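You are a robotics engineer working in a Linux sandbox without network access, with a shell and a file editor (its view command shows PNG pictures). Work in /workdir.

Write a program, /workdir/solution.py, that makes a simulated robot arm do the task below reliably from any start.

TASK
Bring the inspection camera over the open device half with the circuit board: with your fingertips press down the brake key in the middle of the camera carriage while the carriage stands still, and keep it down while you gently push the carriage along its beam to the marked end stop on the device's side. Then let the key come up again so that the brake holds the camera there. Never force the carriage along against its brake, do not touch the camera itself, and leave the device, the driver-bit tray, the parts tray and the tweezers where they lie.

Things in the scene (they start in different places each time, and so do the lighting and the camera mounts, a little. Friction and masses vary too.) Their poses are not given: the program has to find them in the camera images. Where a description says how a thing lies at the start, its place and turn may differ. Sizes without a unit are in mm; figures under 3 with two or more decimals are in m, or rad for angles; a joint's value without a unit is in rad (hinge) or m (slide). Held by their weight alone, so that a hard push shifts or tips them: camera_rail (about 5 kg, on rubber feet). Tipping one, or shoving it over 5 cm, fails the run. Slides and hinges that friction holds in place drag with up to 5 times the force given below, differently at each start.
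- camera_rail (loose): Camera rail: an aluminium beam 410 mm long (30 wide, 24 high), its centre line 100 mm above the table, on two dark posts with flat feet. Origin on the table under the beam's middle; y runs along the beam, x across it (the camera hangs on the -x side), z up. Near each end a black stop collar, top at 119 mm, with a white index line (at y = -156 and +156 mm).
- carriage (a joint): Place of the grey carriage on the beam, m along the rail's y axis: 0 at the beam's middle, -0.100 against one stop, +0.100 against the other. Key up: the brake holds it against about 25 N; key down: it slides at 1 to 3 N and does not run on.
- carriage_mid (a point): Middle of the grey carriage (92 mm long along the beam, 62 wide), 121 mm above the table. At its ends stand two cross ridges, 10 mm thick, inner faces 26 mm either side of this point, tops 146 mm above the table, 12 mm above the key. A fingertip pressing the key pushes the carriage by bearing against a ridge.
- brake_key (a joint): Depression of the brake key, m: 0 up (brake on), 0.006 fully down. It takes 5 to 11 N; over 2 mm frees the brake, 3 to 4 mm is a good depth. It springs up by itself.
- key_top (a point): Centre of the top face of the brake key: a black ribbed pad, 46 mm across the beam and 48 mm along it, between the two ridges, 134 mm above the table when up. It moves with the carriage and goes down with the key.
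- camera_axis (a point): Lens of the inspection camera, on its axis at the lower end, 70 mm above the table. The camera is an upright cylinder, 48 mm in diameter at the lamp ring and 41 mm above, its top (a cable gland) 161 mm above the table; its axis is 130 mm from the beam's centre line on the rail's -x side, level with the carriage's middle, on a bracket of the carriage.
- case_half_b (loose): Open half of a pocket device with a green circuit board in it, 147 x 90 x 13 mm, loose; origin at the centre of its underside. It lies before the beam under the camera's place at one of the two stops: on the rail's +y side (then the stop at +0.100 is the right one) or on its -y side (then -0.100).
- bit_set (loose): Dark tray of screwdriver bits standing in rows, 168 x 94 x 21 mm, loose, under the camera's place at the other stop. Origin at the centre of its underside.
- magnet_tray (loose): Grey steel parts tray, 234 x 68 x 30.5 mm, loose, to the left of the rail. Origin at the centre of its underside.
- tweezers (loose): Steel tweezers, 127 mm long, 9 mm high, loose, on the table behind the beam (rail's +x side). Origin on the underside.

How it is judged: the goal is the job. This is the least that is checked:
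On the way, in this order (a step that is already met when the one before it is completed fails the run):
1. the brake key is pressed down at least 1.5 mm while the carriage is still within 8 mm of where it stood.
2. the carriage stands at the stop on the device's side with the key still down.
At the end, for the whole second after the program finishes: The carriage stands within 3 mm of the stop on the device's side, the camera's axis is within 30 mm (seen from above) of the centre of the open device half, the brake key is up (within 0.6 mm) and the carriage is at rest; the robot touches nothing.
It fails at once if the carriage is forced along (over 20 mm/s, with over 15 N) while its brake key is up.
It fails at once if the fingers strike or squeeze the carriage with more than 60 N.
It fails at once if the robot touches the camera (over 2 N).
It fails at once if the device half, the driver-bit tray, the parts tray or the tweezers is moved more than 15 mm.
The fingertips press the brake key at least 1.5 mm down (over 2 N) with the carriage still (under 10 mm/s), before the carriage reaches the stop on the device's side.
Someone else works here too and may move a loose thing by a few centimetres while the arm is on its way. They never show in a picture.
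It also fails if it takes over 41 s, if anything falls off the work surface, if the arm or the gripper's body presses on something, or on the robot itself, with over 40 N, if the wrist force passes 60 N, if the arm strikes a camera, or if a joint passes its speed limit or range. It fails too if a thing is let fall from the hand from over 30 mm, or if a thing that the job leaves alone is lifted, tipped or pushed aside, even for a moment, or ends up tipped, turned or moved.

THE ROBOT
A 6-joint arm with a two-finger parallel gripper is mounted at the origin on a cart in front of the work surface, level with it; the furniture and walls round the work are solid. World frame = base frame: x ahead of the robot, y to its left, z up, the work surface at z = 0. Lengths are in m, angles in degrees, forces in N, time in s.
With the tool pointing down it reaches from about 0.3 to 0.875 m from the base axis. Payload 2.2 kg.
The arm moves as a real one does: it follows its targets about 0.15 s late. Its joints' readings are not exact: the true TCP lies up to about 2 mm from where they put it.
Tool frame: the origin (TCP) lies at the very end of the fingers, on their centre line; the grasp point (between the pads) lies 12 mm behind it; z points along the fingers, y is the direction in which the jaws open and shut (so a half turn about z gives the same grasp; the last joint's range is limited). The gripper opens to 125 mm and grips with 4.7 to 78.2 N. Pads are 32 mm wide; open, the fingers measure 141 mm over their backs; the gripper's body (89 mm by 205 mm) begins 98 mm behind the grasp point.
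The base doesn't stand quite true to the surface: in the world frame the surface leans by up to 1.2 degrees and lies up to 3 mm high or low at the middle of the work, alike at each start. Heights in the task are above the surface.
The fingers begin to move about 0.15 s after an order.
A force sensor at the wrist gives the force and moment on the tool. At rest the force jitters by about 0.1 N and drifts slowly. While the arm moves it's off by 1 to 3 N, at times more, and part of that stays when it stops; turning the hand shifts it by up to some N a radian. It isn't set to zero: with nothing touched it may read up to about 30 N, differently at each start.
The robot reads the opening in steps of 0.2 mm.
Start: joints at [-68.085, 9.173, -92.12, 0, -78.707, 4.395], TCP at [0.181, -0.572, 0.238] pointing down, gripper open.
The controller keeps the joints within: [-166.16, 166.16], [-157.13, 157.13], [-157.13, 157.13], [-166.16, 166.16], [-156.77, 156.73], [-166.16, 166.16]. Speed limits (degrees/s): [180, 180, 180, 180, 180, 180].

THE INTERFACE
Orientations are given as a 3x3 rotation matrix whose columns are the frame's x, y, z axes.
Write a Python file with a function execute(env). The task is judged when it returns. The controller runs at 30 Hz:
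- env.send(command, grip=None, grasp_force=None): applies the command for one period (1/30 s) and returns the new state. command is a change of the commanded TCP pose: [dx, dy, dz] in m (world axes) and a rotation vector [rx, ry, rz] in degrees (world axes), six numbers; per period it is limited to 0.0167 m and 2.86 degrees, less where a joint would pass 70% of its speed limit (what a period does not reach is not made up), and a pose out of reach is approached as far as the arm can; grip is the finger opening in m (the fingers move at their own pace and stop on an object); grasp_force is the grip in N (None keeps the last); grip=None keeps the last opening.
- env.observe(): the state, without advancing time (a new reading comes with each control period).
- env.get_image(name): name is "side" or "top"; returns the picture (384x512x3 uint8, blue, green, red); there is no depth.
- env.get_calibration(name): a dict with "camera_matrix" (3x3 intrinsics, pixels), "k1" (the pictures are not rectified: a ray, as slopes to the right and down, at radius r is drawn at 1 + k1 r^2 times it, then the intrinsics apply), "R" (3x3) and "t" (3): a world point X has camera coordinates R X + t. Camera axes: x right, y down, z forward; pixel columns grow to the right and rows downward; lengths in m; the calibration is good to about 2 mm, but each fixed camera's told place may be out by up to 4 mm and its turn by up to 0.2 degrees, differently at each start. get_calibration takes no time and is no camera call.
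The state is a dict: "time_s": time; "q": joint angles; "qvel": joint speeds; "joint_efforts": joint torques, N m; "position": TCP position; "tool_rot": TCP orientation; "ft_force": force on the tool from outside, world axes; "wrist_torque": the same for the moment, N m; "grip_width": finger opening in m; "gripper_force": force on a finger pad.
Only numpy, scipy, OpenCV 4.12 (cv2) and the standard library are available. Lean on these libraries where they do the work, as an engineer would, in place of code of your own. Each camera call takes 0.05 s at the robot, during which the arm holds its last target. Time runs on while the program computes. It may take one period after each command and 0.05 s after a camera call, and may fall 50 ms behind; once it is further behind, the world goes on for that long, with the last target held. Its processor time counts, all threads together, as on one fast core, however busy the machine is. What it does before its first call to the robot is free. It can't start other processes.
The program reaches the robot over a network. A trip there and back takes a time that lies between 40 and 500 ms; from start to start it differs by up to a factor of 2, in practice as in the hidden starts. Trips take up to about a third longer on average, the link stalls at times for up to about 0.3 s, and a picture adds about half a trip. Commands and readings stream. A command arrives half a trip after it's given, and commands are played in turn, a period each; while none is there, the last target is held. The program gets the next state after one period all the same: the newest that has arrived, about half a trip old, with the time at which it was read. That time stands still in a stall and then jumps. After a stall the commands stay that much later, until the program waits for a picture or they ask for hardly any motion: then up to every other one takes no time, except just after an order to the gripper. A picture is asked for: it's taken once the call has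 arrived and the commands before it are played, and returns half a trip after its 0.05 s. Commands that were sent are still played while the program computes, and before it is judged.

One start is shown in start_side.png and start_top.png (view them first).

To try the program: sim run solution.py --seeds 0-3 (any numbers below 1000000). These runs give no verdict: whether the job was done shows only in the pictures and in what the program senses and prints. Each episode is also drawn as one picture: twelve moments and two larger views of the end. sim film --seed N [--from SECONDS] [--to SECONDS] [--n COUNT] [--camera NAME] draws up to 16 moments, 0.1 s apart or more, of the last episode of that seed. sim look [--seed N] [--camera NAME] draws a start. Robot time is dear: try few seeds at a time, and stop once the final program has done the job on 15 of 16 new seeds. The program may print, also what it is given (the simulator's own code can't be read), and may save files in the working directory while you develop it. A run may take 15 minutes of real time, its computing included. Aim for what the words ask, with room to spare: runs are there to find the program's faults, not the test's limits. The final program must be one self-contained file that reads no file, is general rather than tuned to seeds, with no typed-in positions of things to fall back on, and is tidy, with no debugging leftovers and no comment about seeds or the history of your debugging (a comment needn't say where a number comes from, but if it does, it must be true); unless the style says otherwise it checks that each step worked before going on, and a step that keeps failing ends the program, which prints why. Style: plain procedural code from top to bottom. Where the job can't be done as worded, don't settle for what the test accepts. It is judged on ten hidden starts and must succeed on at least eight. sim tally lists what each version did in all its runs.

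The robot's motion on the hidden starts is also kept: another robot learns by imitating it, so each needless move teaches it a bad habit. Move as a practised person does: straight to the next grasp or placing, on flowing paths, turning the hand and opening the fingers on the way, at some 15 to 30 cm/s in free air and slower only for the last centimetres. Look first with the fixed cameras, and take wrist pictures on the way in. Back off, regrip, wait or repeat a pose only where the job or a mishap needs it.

View /workdir/start_side.png

View /workdir/start_top.png

```bash
cd /workdir; ls -la; sim --help; nproc; python3 -c "import cv2,scipy;print(cv2.__version__,scipy.__version__)"
```

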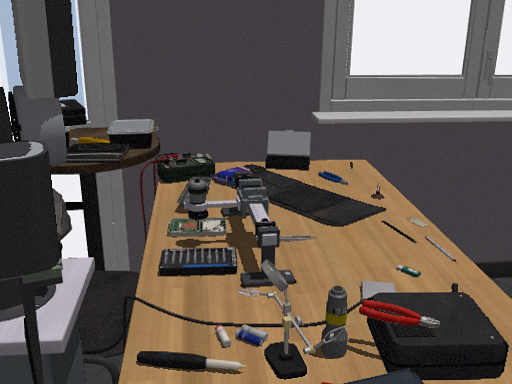

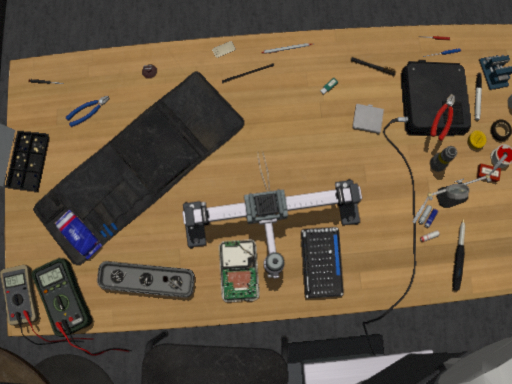

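```text
total 624
drwxr-xr-x  3 agent agent   4096 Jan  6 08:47 .
drwxr-xr-x 23 root  root    4096 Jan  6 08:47 ..
drwxr-xr-x  2 agent agent   4096 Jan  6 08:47 pics
-rw-r--r--  1 agent agent 335318 Jan  1  1970 start_side.png
-rw-r--r--  1 agent agent 289158 Jan  1  1970 start_top.png
usage: sim [-h] {run,look,film,tally} ...

positional arguments:
  {run,look,film,tally}

options:
  -h, --help            show this help message and exit
4
4.12.0 1.16.1
```

```bash
cd /workdir; for c in run look film tally; do sim $c --help; done; for s in 0 1 2; do sim look --seed $s; done; ls pics
```

```text
usage: sim run [-h] [--seeds SEEDS] [--film] program

positional arguments:
  program

options:
  -h, --help     show this help message and exit
  --seeds SEEDS
  --film
usage: sim look [-h] [--seed SEED] [--camera CAMERA]

options:
  -h, --help       show this help message and exit
  --seed SEED
  --camera CAMERA
usage: sim film [-h] [--seed SEED] [--from START] [--to STOP] [--n N]
                [--camera CAMERA]

options:
  -h, --help       show this help message and exit
  --seed SEED
  --from START
  --to STOP
  --n N
  --camera CAMERA
usage: sim tally [-h] [program]

positional arguments:
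  program

options:
  -h, --help  show this help message and exit
picture: /workdir/pics/look_1.png
picture: /workdir/pics/look_2.png
picture: /workdir/pics/look_3.png
look_1.png
look_2.png
look_3.png
```

View /workdir/pics/look_1.png

View /workdir/pics/look_2.png

View /workdir/pics/look_3.png

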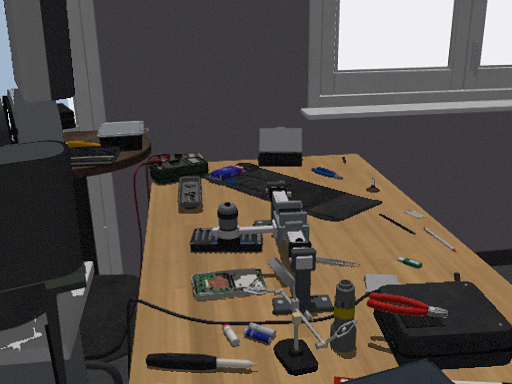

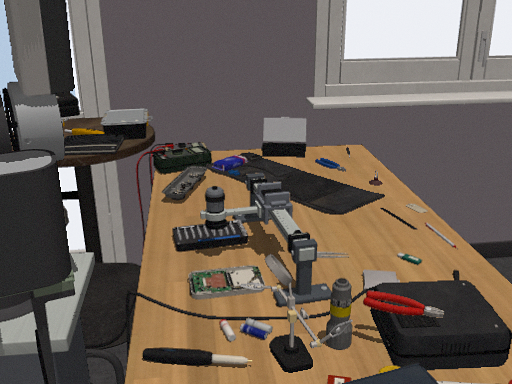

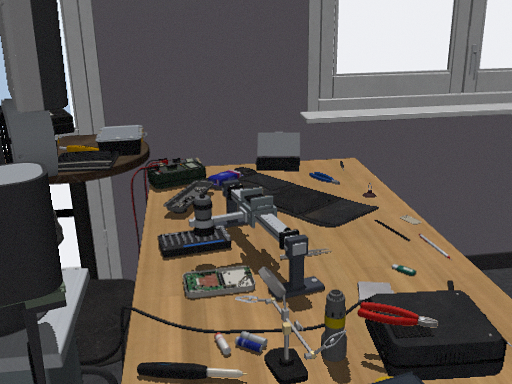

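```bash
cd /workdir; mkdir -p data; cat > grab.py <<'E'
import numpy as np, pickle, time, glob
def execute(env):
    d={}
    s=env.observe(); print(s)
    for n in ("top","side"):
        d[n]=env.get_image(n); d[n+"_cal"]=env.get_calibration(n); print(env.observe()["time_s"])
    d["state"]=s
    print(d["top_cal"],d["side_cal"])
    import hashlib
    pickle.dump(d,open("/workdir/data/%d.pkl"%time.time_ns(),"wb"))
E
sim run grab.py --seeds 0-11 | cut -c1-400 | head -120; ls data pics
```

```text
seed 0: ran (1.56 s)
  peaks (forces smoothed over 0.04 s; joint_speed as a share of its limit): {'wrist_N': 0.15, 'joint_speed': 0.0}
  printed:
    {'time_s': 0.0, 'q': array([-68.08814494,   9.17357561, -92.12347782,   0.13729671,
           -78.72493267,   4.39191032]), 'qvel': array([ 0.07280006, -0.05999957, -0.11114928, -0.07114776, -0.11842253,
            0.00836263]), 'joint_efforts': array([ 3.68948244e-01, -4.47245566e+01,  3.37976495e+01, -1.80075397e+00,
           -3.76967990e-02,  7.67115631e-03]), 'position': array([ 0.18141567, -0.57166896,  0.23830726]), 'tool_rot': array([[ 3.00591096e-01, -9.53750933e-01,  2.03726622e-03],
           [-9.53752943e-01, -3.00589097e-01,  1.23248021e-03],
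           [-5.63099134e-04, -2.31352123e-03, -9.99997165e-01]]), 'ft_force': array([  3.7797292 ,   7.31012802, -12.24736577]), 'wrist_torque': array([ 0.24418821, -0.00992886,  0.07039273]), 'gripper_force': 0.0, 'grip_width': 0.12509499999999998}
    0.1083
    0.2333
    {'camera_matrix': array([[579.75210085,   0.        , 252.07300343],
           [  0.        , 579.75210085, 194.04232981],
           [  0.        ,   0.        ,   1.        ]]), 'k1': -0.2400604668946465, 'R': array([[ 0.00399865, -0.9998185 ,  0.01862719],
           [-0.98297645, -0.00735157, -0.18358448],
           [ 0.1836881 , -0.017576  , -0.98282744]]), 't': array([0.28130411, 0.55601709, 1.32216432])} {'camera_matrix': array([[536.048568  ,   0.        , 251.71198728],
           [  0.        , 536.048568  , 190.26450581],
           [  0.        ,   0.        ,   1.        ]]), 'k1': -0.03198254013792493, 'R': array([[ 0.99030897, -0.13784761, -0.01691702],
           [-0.06442293, -0.34804195, -0.93526279],
           [ 0.12303591,  0.92728897, -0.35354961]]), 't': array([-0.48466308,  0.22606028,  1.04046256])}
seed 1: ran (1.61 s)
  peaks (forces smoothed over 0.04 s; joint_speed as a share of its limit): {'wrist_N': 0.15, 'joint_speed': 0.0}
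  printed:
    {'time_s': 0.0, 'q': array([-68.08695934,   9.17466215, -92.12513123,   0.13611658,
           -78.72459775,   4.39504628]), 'qvel': array([-0.01543026,  0.00219665, -0.09233127, -0.02335676,  0.12709492,
            0.11968903]), 'joint_efforts': array([ 3.73028836e-01, -4.47492319e+01,  3.38069629e+01, -1.79795946e+00,
           -1.69030096e-02,  1.76674910e-02]), 'position': array([ 0.18141497, -0.57165536,  0.23828174]), 'tool_rot': array([[ 3.00562446e-01, -9.53760035e-01,  2.00282923e-03],
           [-9.53761947e-01, -3.00560394e-01,  1.26393467e-03],
           [-6.03519237e-04, -2.29011360e-03, -9.99997196e-01]]), 'ft_force': array([ 1.10116644, -6.93652568, -3.15727383]), 'wrist_torque': array([0.02566355, 0.00122383, 0.01981542]), 'gripper_force': 0.0, 'grip_width': 0.12509499999999998}
    0.125
    0.2667
    {'camera_matrix': array([[579.75210085,   0.        , 252.07300343],
           [  0.        , 579.75210085, 194.04232981],
           [  0.        ,   0.        ,   1.        ]]), 'k1': -0.2400604668946465, 'R': array([[-0.0191704 , -0.9995939 ,  0.02108374],
           [-0.98703919,  0.0155607 , -0.15972322],
           [ 0.15933028, -0.02387243, -0.98693666]]), 't': array([0.273429  , 0.51882864, 1.3339085 ])} {'camera_matrix': array([[536.048568  ,   0.        , 251.71198728],
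           [  0.        , 536.048568  , 190.26450581],
           [  0.        ,   0.        ,   1.        ]]), 'k1': -0.03198254013792493, 'R': array([[ 0.99256821, -0.12150551, -0.00668987],
           [-0.05282282, -0.38067547, -0.92319875],
           [ 0.10962706,  0.91669111, -0.38426463]]), 't': array([-0.4922997 ,  0.20800233,  1.05459252])}
seed 2: ran (1.65 s)
  peaks (forces smoothed over 0.04 s; joint_speed as a share of its limit): {'wrist_N': 0.15, 'joint_speed': 0.0}
  printed:
    {'time_s': 0.0, 'q': array([-68.08536354,   9.17470273, -92.12436871,   0.13718615,
           -78.72588765,   4.39599745]), 'qvel': array([-0.03134097, -0.07746305,  0.09775633,  0.0279875 ,  0.06527252,
           -0.0854537 ]), 'joint_efforts': array([ 3.69015844e-01, -4.47658190e+01,  3.37969142e+01, -1.80112910e+00,
           -3.59893499e-02, -1.34104779e-02]), 'position': array([ 0.18143665, -0.5716453 ,  0.23828731]), 'tool_rot': array([[ 3.00569746e-01, -9.53757707e-01,  2.01609163e-03],
           [-9.53759639e-01, -3.00567650e-01,  1.28001552e-03],
           [-6.14852741e-04, -2.30760076e-03, -9.99997148e-01]]), 'ft_force': array([ -0.2821939 ,  -2.66991344, -10.50172708]), 'wrist_torque': array([ 0.05468686, -0.15870534,  0.04020547]), 'gripper_force': 0.0, 'grip_width': 0.12509499999999998}
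    0.2083
    0.3333
    {'camera_matrix': array([[579.75210085,   0.        , 252.07300343],
           [  0.        , 579.75210085, 194.04232981],
           [  0.        ,   0.        ,   1.        ]]), 'k1': -0.2400604668946465, 'R': array([[-0.02870766, -0.99955074,  0.00861347],
           [-0.98359041,  0.0267117 , -0.17842753],
           [ 0.17811729, -0.01359436, -0.98391535]]), 't': array([0.28689116, 0.53020566, 1.34988729])} {'camera_matrix': array([[536.048568  ,   0.        , 251.71198728],
           [  0.        , 536.048568  , 190.26450581],
           [  0.        ,   0.        ,   1.        ]]), 'k1': -0.03198254013792493, 'R': array([[ 0.99163835, -0.12831708, -0.01371529],
           [-0.05791916, -0.34757037, -0.93586335],
           [ 0.11532023,  0.92883237, -0.35209613]]), 't': array([-0.49960444,  0.24206489,  1.04837751])}
seed 3: ran (1.56 s)
  peaks (forces smoothed over 0.04 s; joint_speed as a share of its limit): {'wrist_N': 0.15, 'joint_speed': 0.0}
  printed:
    {'time_s': 0.0, 'q': array([-68.08651342,   9.17448941, -92.12555287,   0.13705142,
           -78.72300207,   4.39442158]), 'qvel': array([-0.05235283,  0.0434537 ,  0.03058388,  0.05338527, -0.03724221,
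           -0.05549149]), 'joint_efforts': array([ 3.53266418e-01, -4.47936868e+01,  3.37926749e+01, -1.78001797e+00,
           -2.71096839e-02, -2.55426728e-03]), 'position': array([ 0.18142801, -0.57165845,  0.23827864]), 'tool_rot': array([[ 3.00577170e-01, -9.53755345e-01,  2.02642753e-03],
           [-9.53757321e-01, -3.00575141e-01,  1.24810255e-03],
           [-5.81290742e-04, -2.30787123e-03, -9.99997168e-01]]), 'ft_force': array([ 3.44056054, -0.02844995,  0.29275698]), 'wrist_torque': array([-0.00990448, -0.04320784,  0.03353166]), 'gripper_force': 0.0, 'grip_width': 0.12509499999999998}
    0.1
    0.2333
    {'camera_matrix': array([[579.75210085,   0.        , 252.07300343],
           [  0.        , 579.75210085, 194.04232981],
           [  0.        ,   0.        ,   1.        ]]), 'k1': -0.2400604668946465, 'R': array([[-0.01242112, -0.99987125,  0.01015835],
           [-0.9859731 ,  0.01055617, -0.16657014],
           [ 0.16644146, -0.01208485, -0.98597728]]), 't': array([0.27969241, 0.53325988, 1.34859958])} {'camera_matrix': array([[536.048568  ,   0.        , 251.71198728],
           [  0.        , 536.048568  , 190.26450581],
           [  0.        ,   0.        ,   1.        ]]), 'k1': -0.03198254013792493, 'R': array([[ 0.99138326, -0.1275455 ,  0.02985607],
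           [-0.01950298, -0.36909782, -0.9291859 ],
           [ 0.12953329,  0.92059706, -0.36840492]]), 't': array([-0.5025549 ,  0.19761366,  1.04930682])}
seed 4: ran (1.61 s)
  peaks (forces smoothed over 0.04 s; joint_speed as a share of its limit): {'wrist_N': 0.15, 'joint_speed': 0.0}
  printed:
    {'time_s': 0.0, 'q': array([-68.08667994,   9.17471207, -92.1247035 ,   0.13800207,
           -78.72435044,   4.39434076]), 'qvel': array([-0.00494603,  0.00991821, -0.0196698 , -0.07499802, -0.07092543,
            0.03871238]), 'joint_efforts': array([ 3.65734181e-01, -4.47804191e+01,  3.37925906e+01, -1.79366688e+00,
           -5.28178669e-02, -1.01529943e-02]), 'position': array([ 0.18143139, -0.57165433,  0.23828324]), 'tool_rot': array([[ 3.00572702e-01, -9.53756731e-01,  2.03683970e-03],
           [-9.53758720e-01, -3.00570625e-01,  1.26585160e-03],
           [-5.95100307e-04, -2.32313406e-03, -9.99997124e-01]]), 'ft_force': array([-8.54620483, -0.70149154, -2.59274119]), 'wrist_torque': array([-0.03831491,  0.23399553,  0.07762062]), 'gripper_force': 0.0, 'grip_width': 0.12509499999999998}
    0.1167
    0.275
    {'camera_matrix': array([[579.75210085,   0.        , 252.07300343],
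           [  0.        , 579.75210085, 194.04232981],
           [  0.        ,   0.        ,   1.        ]]), 'k1': -0.2400604668946465, 'R': array([[-0.03121197, -0.99932107,  0.01957562],
           [-0.9821749 ,  0.0270326 , -0.18601533],
           [ 0.18535986, -0.02503259, -0.98235182]]), 't': array([0.27768227, 0.55190546, 1.31710309])} {'camera_matrix': array([[536.048568  ,   0.        , 251.71198728],
           [  0.        , 536.048568  , 190.26450581],
           [  0.        ,   0.        ,   1.        ]]), 'k1': -0.03198254013792493, 'R': array([[ 0.99125032, -0.12958806,  0.02509472],
           [-0.02417907, -0.36516755, -0.93062776],
           [ 0.12976203,  0.9218783 , -0.36510576]]), 't': array([-0.50729112,  0.21699239,  1.04016357])}
seed 5: ran (1.77 s)
  peaks (forces smoothed over 0.04 s; joint_speed as a share of its limit): {'wrist_N': 0.15, 'joint_speed': 0.0}
  printed:
    {'time_s': 0.0, 'q': array([-68.08642411,   9.17345493, -92.12501178,   0.13524341,
           -78.72412521,   4.39285104]), 'qvel': array([ 0.04366795,  0.1143592 , -0.04558179, -0.13192361,  0.02728565,
            0.00635656]), 'joint_efforts': array([ 3.67595480e-01, -4.48149072e+01,  3.37737430e+01, -1.78499384e+00,
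           -5.78683245e-02,  8.90484699e-03]), 'position': array([ 0.18141731, -0.57166199,  0.23829637]), 'tool_rot': array([[ 3.00610726e-01, -9.53744824e-01,  2.00066507e-03],
           [-9.53746751e-01, -3.00608755e-01,  1.22924736e-03],
           [-5.70970872e-04, -2.27765275e-03, -9.99997243e-01]]), 'ft_force': array([ 1.69171852, -8.60505706, -1.67571008]), 'wrist_torque': array([-0.591708  , -0.06547972, -0.27053039]), 'gripper_force': 0.0, 'grip_width': 0.12509499999999998}
    0.1
    0.45
    {'camera_matrix': array([[579.75210085,   0.        , 252.07300343],
           [  0.        , 579.75210085, 194.04232981],
           [  0.        ,   0.        ,   1.        ]]), 'k1': -0.2400604668946465, 'R': array([[-0.01827937, -0.9996939 ,  0.0166726 ],
           [-0.98154735,  0.01476798, -0.19064812],
           [ 0.19034354, -0.01984987, -0.98151685]]), 't': array([0.27791698, 0.54161069, 1.34673288])} {'camera_matrix': array([[536.048568  ,   0.        , 251.71198728],
           [  0.        , 536.048568  , 190.26450581],
           [  0.        ,   0.        ,   1.        ]]), 'k1': -0.03198254013792493, 'R': array([[ 0.99386212, -0.10940975, -0.01635815],
           [-0.0541212 , -0.35191451, -0.9344662 ],
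           [ 0.09648304,  0.92961588, -0.35567589]]), 't': array([-0.48896038,  0.22542345,  1.05790602])}
data:
1799225345523104019.pkl
1799225345664307860.pkl
1799225345670988490.pkl
1799225346420699405.pkl
1799225351372166930.pkl
1799225351460405965.pkl
1799225351632091214.pkl
1799225352738547139.pkl
1799225356538893192.pkl
1799225356848139054.pkl
1799225357328448455.pkl
1799225357885840172.pkl

pics:
look_1.png
look_2.png
look_3.png
```

```bash
cd /workdir; cat > ortho.py <<'E'
import numpy as np, cv2, pickle, glob
def project(cal,X):
    c=X@np.asarray(cal["R"]).T+cal["t"]; s=c[...,:2]/c[...,2:]
    s=s*(1+cal["k1"]*(s**2).sum(-1,keepdims=True)); K=cal["camera_matrix"]
    return s*[K[0][0],K[1][1]]+[K[0][2],K[1][2]]
D=[pickle.load(open(f,'rb')) for f in sorted(glob.glob('data/*.pkl'))]
if __name__=="__main__":
  T=[]
  for d in D:
    for n in("top","side"):
        c=d[n+"_cal"]; print(n,(-c["R"].T@c["t"]).round(3),end=" ")
    print()
    xs=np.arange(.8,.3,-.001); ys=np.arange(.55,-.1,-.001)
    X=np.stack([*np.meshgrid(xs,ys,indexing='ij'),np.full((len(xs),len(ys)),.112)],-1)
    uv=project(d["top_cal"],X).astype('f4')
    T.append(cv2.remap(d["top"],uv[...,0],uv[...,1],cv2.INTER_CUBIC))
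  cv2.imwrite("o.png",np.vstack([np.hstack(T[i:i+3]) for i in range(0,12,3)]))
  cv2.imwrite("z.png",cv2.resize(D[0]["top"][150:330,160:400],None,fx=6,fy=6,interpolation=cv2.INTER_CUBIC))
  cv2.imwrite("z2.png",cv2.resize(D[1]["side"][150:330,140:380],None,fx=6,fy=6,interpolation=cv2.INTER_CUBIC))
E
python3 ortho.py
```

View /workdir/o.png

View /workdir/z.png

View /workdir/z2.png

```text
top [0.303 0.309 1.396] side [ 0.367 -0.953  0.571] 
top [0.305 0.297 1.394] side [ 0.384 -0.947  0.594] 
top [0.289 0.291 1.42 ] side [ 0.389 -0.954  0.589] 
top [0.305 0.29  1.416] side [ 0.366 -0.957  0.585] 
top [0.307 0.296 1.391] side [ 0.373 -0.945  0.594] 
top [0.289 0.277 1.42 ] side [ 0.37  -0.96   0.594] 
top [0.28  0.297 1.42 ] side [ 0.396 -0.958  0.579] 
top [0.307 0.307 1.39 ] side [ 0.369 -0.973  0.564] 
top [0.293 0.294 1.424] side [ 0.381 -0.934  0.569] 
top [0.279 0.304 1.41 ] side [ 0.396 -0.943  0.587] 
top [0.277 0.291 1.417] side [ 0.386 -0.973  0.579] 
top [0.282 0.295 1.391] side [ 0.371 -0.955  0.574]
```

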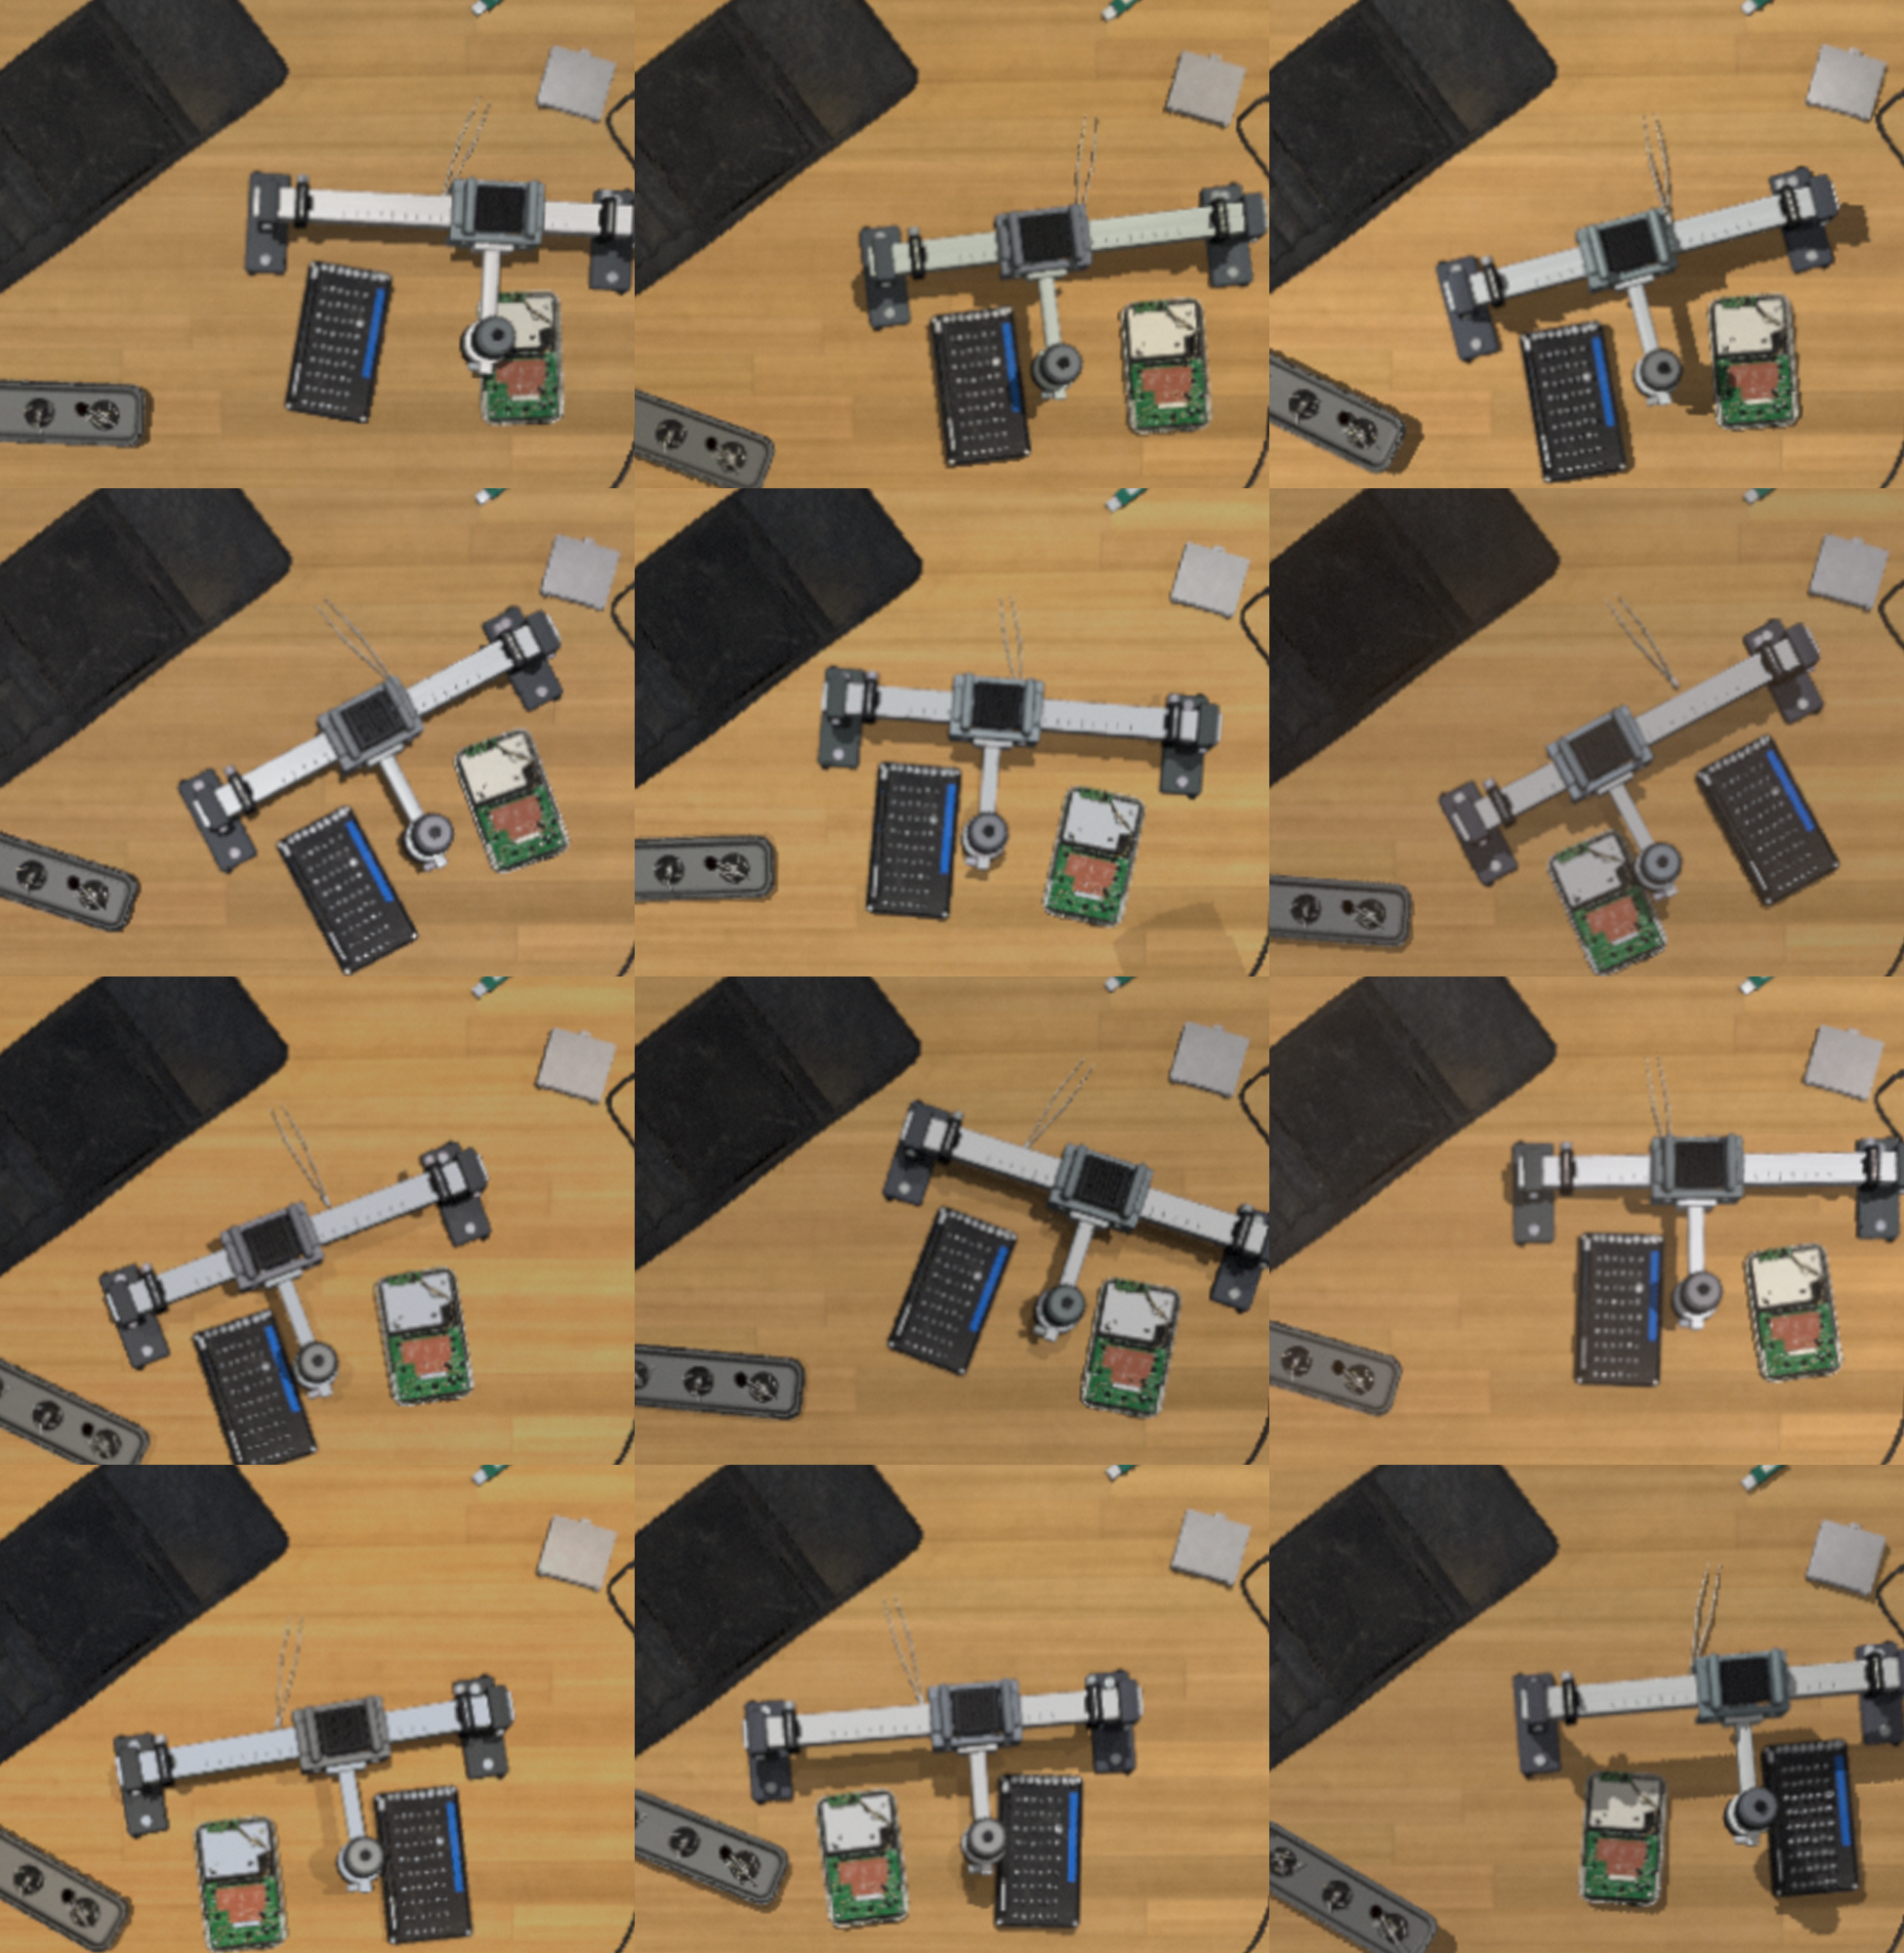

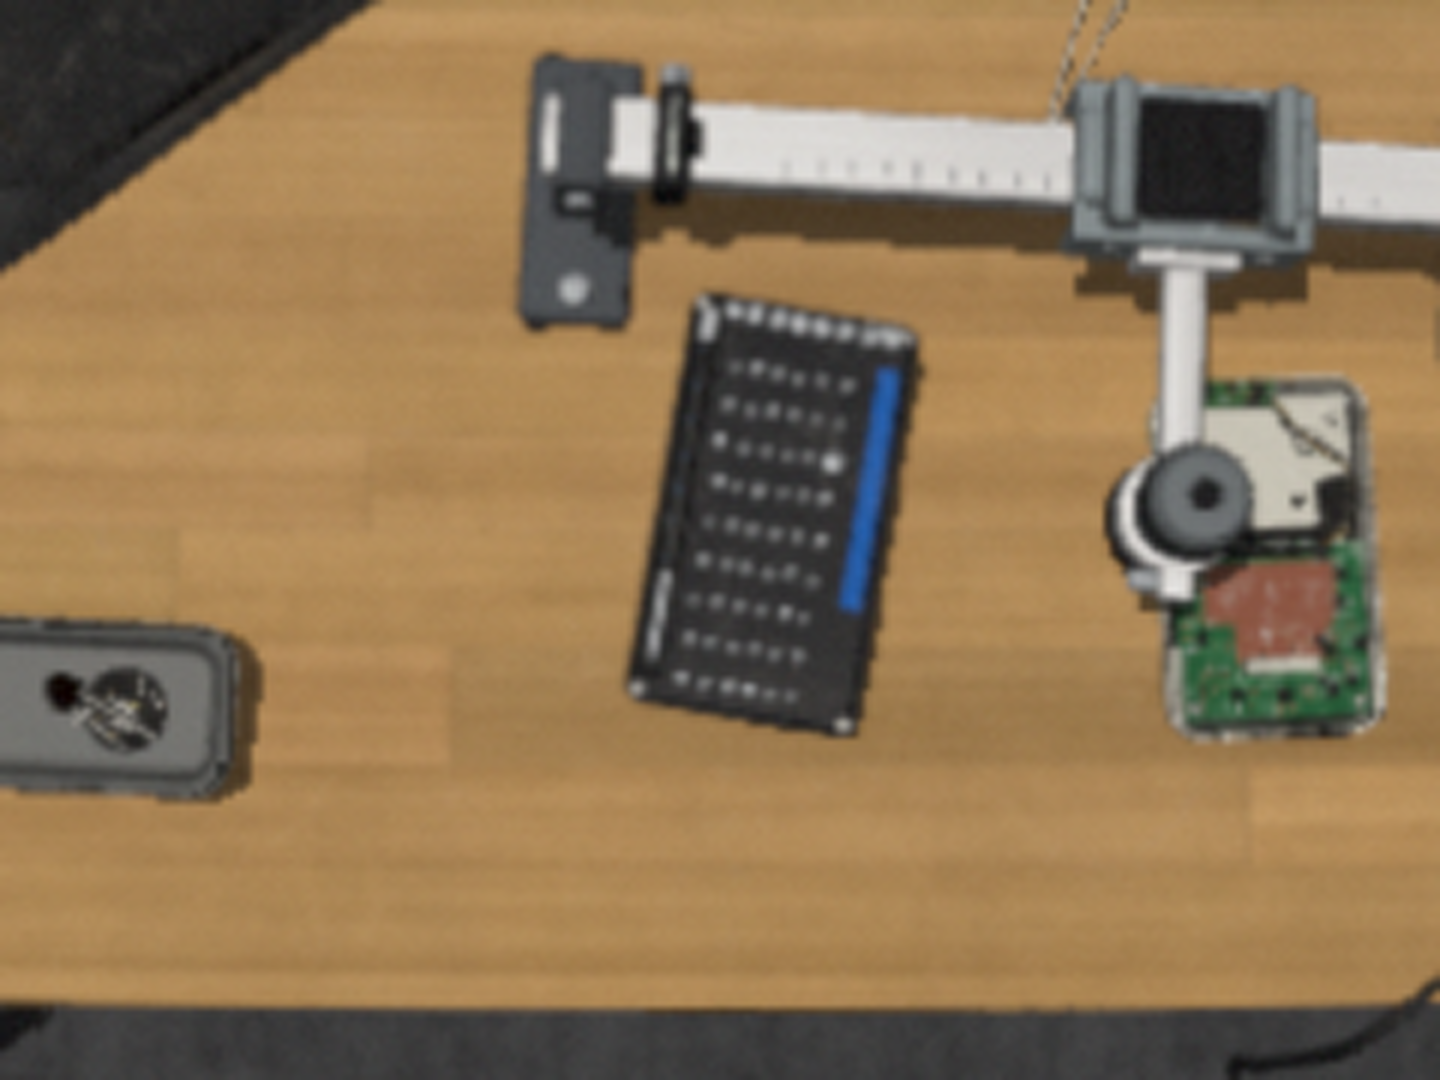

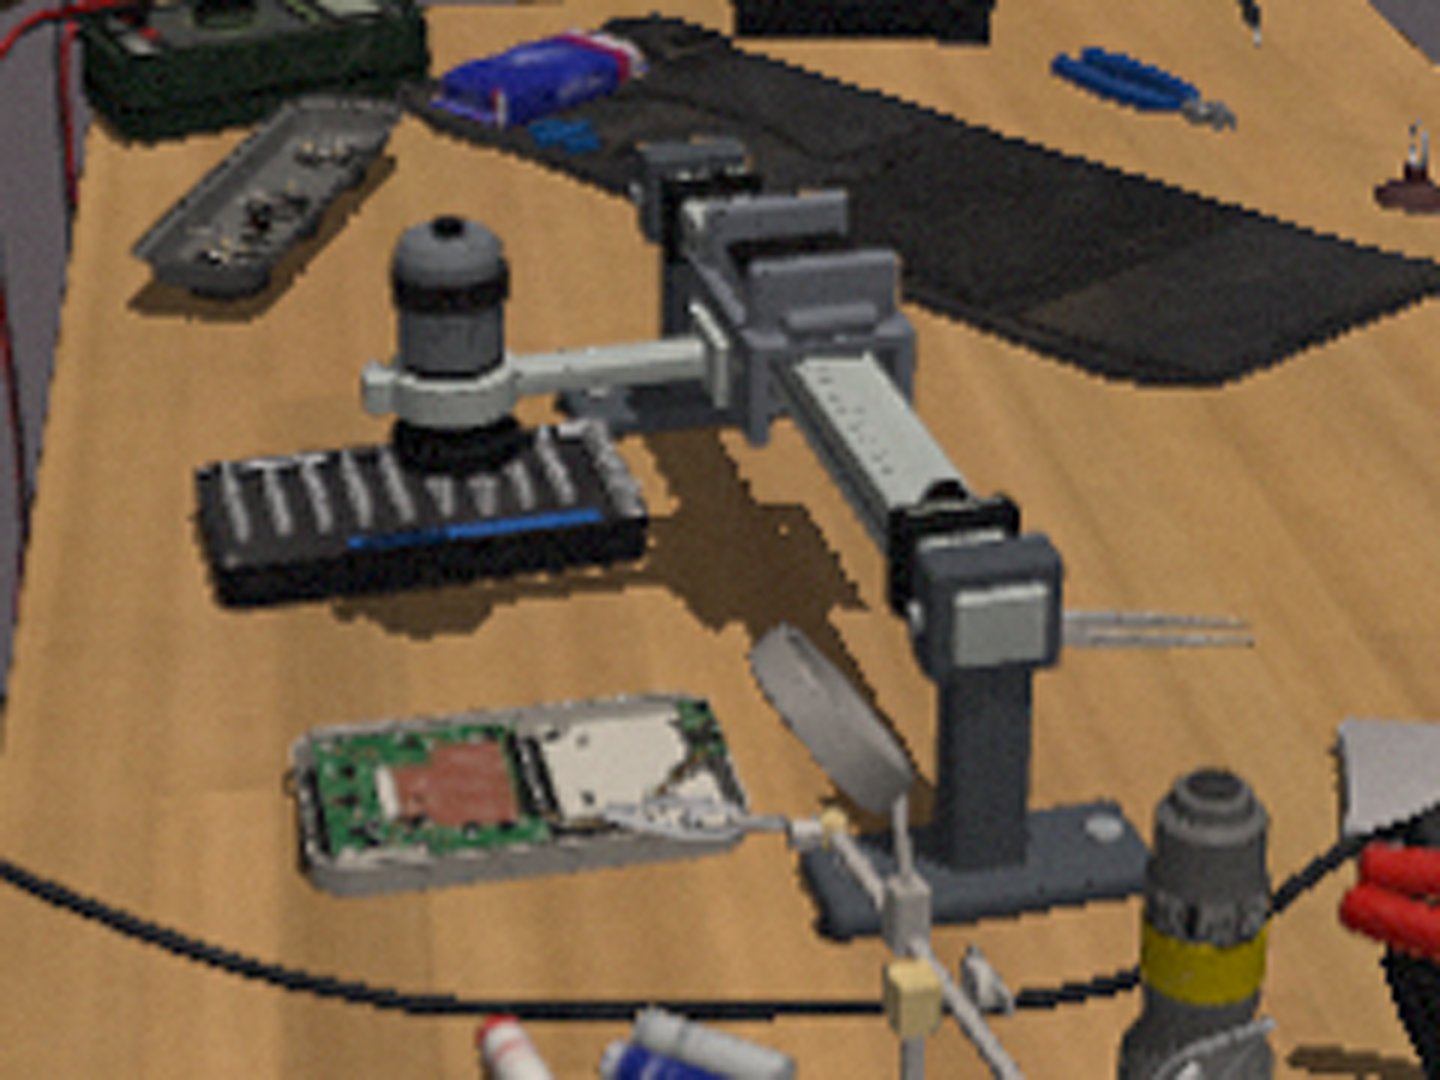

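```bash
cd /workdir; cat > vis.py <<'E'
import cv2
import numpy as np
from scipy import ndimage, optimize

BEAM_TOP=.112; KEY_TOP=.134; COLLAR_TOP=.119; COLLAR_Y=.156; STOP=.1

def project(cal, points):
    cam = points @ np.asarray(cal["R"]).T + cal["t"]
    slopes = cam[..., :2] / cam[..., 2:]
    slopes = slopes * (1 + cal["k1"] * (slopes ** 2).sum(-1, keepdims=True))
    k = np.asarray(cal["camera_matrix"])
    return slopes * k.diagonal()[:2] + k[:2, 2]

def sample(image, cal, points):
    uv = project(cal, points).astype(np.float32)
    return cv2.remap(image, uv, None, cv2.INTER_LINEAR, borderMode=cv2.BORDER_REPLICATE)

def edge(a,b,z,normal,n):
    xy=np.linspace(a,b,n)
    return np.c_[xy,np.full(n,z),np.tile([*normal,0],(n,1))]

def carriage_edges():
    e=[]
    for s in (-1,1):
        e+=[edge((s*.023,-.018),(s*.023,.018),KEY_TOP,(s,0),6),
            edge((-.018,s*.024),(.018,s*.024),KEY_TOP,(0,s),6),
            edge((-.05,s*.008),(-.095,s*.008),.108,(0,-s),6)]
    return np.vstack(e)

def rail_edges(c):
    e=[]
    for s in (-1,1):
        b=edge((s*.015,-.14),(s*.015,.14),BEAM_TOP,(-s,0),29)
        e+=[b[abs(b[:,1]-c)>.053]]
        e+=[edge((-.011,s*.149),(.011,s*.149),.115,(0,-s),6),edge((-.011,s*.163),(.011,s*.163),.115,(0,s),6)]
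    e=np.vstack(e); e[:,1]-=c
    return e

def place(poses,pts):
    poses=np.atleast_2d(poses)
    c,s=np.cos(poses[:,2:3]),np.sin(poses[:,2:3])
    x=poses[:,0:1]+c*pts[:,0]-s*pts[:,1]; y=poses[:,1:2]+s*pts[:,0]+c*pts[:,1]
    return np.stack([x,y,np.broadcast_to(pts[:,2],x.shape)],-1)

def contrast(blue,cal,poses,edges,reach):
    a=sample(blue,cal,place(poses,edges[:,:3]+reach*edges[:,3:]))
    b=sample(blue,cal,place(poses,edges[:,:3]-reach*edges[:,3:]))
    return np.tanh(3*(a-b)/(a+b+20))

def find(img,cal):
    blue=img[...,0].astype('f4')
    g=np.stack([*np.meshgrid(np.arange(.25,.9,.003),np.arange(-.5,.7,.003),indexing='ij')],-1)
    g=np.dstack([g,np.full(g.shape[:2],KEY_TOP)])
    o=np.log(sample(blue,cal,g)+10)
    r=cv2.blur(o,(23,23))-cv2.blur(o,(15,15))
    pk=np.argwhere(r==ndimage.maximum_filter(r,9))
    pk=pk[np.argsort(-r[tuple(pk.T)])[:25]]
    poses=np.array([[*g[i,j,:2],a] for i,j in pk for a in np.radians(np.arange(-90,90,3))])
    e=np.vstack([carriage_edges(),rail_edges(0)[abs(rail_edges(0)[:,1])<.1]])
    sc=contrast(blue,cal,poses,e,.005).mean(1)
    p=poses[sc.argmax()]
    far=np.linalg.norm(poses[:,:2]-p[:2],axis=1)>.02
    cs=np.arange(-.1,.1,.002)
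    s2=[contrast(blue,cal,p,rail_edges(c),.004).mean() for c in cs]
    c=cs[np.argmax(s2)]
    er=rail_edges(c); ec=carriage_edges()
    def cost(v):
        e=er.copy(); e[:,1]-=v[3]-c
        return -contrast(blue,cal,v[:3],np.vstack([e,ec]),.0025).mean()
    v=np.r_[p,c]
    res=optimize.minimize(cost,v,method="Nelder-Mead",options=dict(initial_simplex=np.vstack([v,v+np.diag([.003,.003,.02,.003])]),xatol=2e-4,fatol=1e-3))
    return res.x,(sc.max(),sc[far].max(),np.unravel_index(sc.argmax(),(25,60))[0],max(s2),-res.fun,res.nfev)
if __name__=="__main__":
    from ortho import D
    import time
    T=[]
    for d in D:
        t=time.time(); v,q=find(d["top"],d["top_cal"]); print(v.round(4),np.round(q,2),round(time.time()-t,3))
        gx,gy=np.meshgrid(np.arange(.06,-.17,-.001),np.arange(.23,-.23,-.001),indexing='ij')
        P=np.c_[gx.ravel(),gy.ravel()-v[3],np.full(gx.size,.115)]
        im=sample(d["top"],d["top_cal"],place(v[:3],P).reshape(*gx.shape,3))
        big=cv2.resize(d["top"],None,fx=3,fy=3,interpolation=cv2.INTER_CUBIC)
        E=np.vstack([carriage_edges(),rail_edges(v[3])])
        for u in project(d["top_cal"],place(v[:3],E[:,:3]))[0]: cv2.circle(big,tuple(((u+.5)*3-.5).round().astype(int)),1,(0,0,255),-1)
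        m=(project(d["top_cal"],place(v[:3],np.array([[-.03,-v[3],.11]])))[0,0]*3).astype(int)
        T.append(big[m[1]-190:m[1]+190,m[0]-310:m[0]+310])
    cv2.imwrite("o.png",np.vstack([np.hstack(T[i:i+3]) for i in range(0,12,3)]))
E
python3 vis.py
```

View /workdir/o.png

```text
[ 0.5816  0.0438 -0.052  -0.0404] [ 0.87  0.43  1.    0.84  0.8  84.  ] 0.059
[0.5533 0.1318 0.1178 0.0261] [ 0.86  0.5   1.    0.81  0.79 87.  ] 0.057
[0.5445 0.1852 0.2569 0.0169] [ 0.87  0.49  1.    0.81  0.8  74.  ] 0.055
[0.5577 0.1716 0.4865 0.0091] [ 0.81  0.53  4.    0.82  0.77 94.  ] 0.054
[ 0.5732  0.181  -0.0765  0.027 ] [ 0.84  0.51  1.    0.72  0.81 85.  ] 0.052
[0.5285 0.212  0.4857 0.0429] [ 0.8   0.48 10.    0.75  0.71 98.  ] 0.053
[0.5234 0.2719 0.3619 0.0277] [ 0.84  0.49  3.    0.81  0.79 93.  ] 0.054
[ 0.5838  0.0737 -0.3105 -0.005 ] [ 0.87  0.52  3.    0.83  0.78 77.  ] 0.057
[0.6028 0.1125 0.0094 0.023 ] [ 0.85  0.5   2.    0.79  0.77 81.  ] 0.055
[ 0.5237  0.2011  0.1632 -0.0272] [ 0.85  0.49  1.    0.84  0.8  86.  ] 0.054
[ 0.5436  0.2019  0.0811 -0.0335] [  0.8    0.54   5.     0.52   0.79 108.  ] 0.059
[ 0.5742  0.0677  0.0845 -0.0187] [  0.86   0.46   1.     0.73   0.8  123.  ] 0.059
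```

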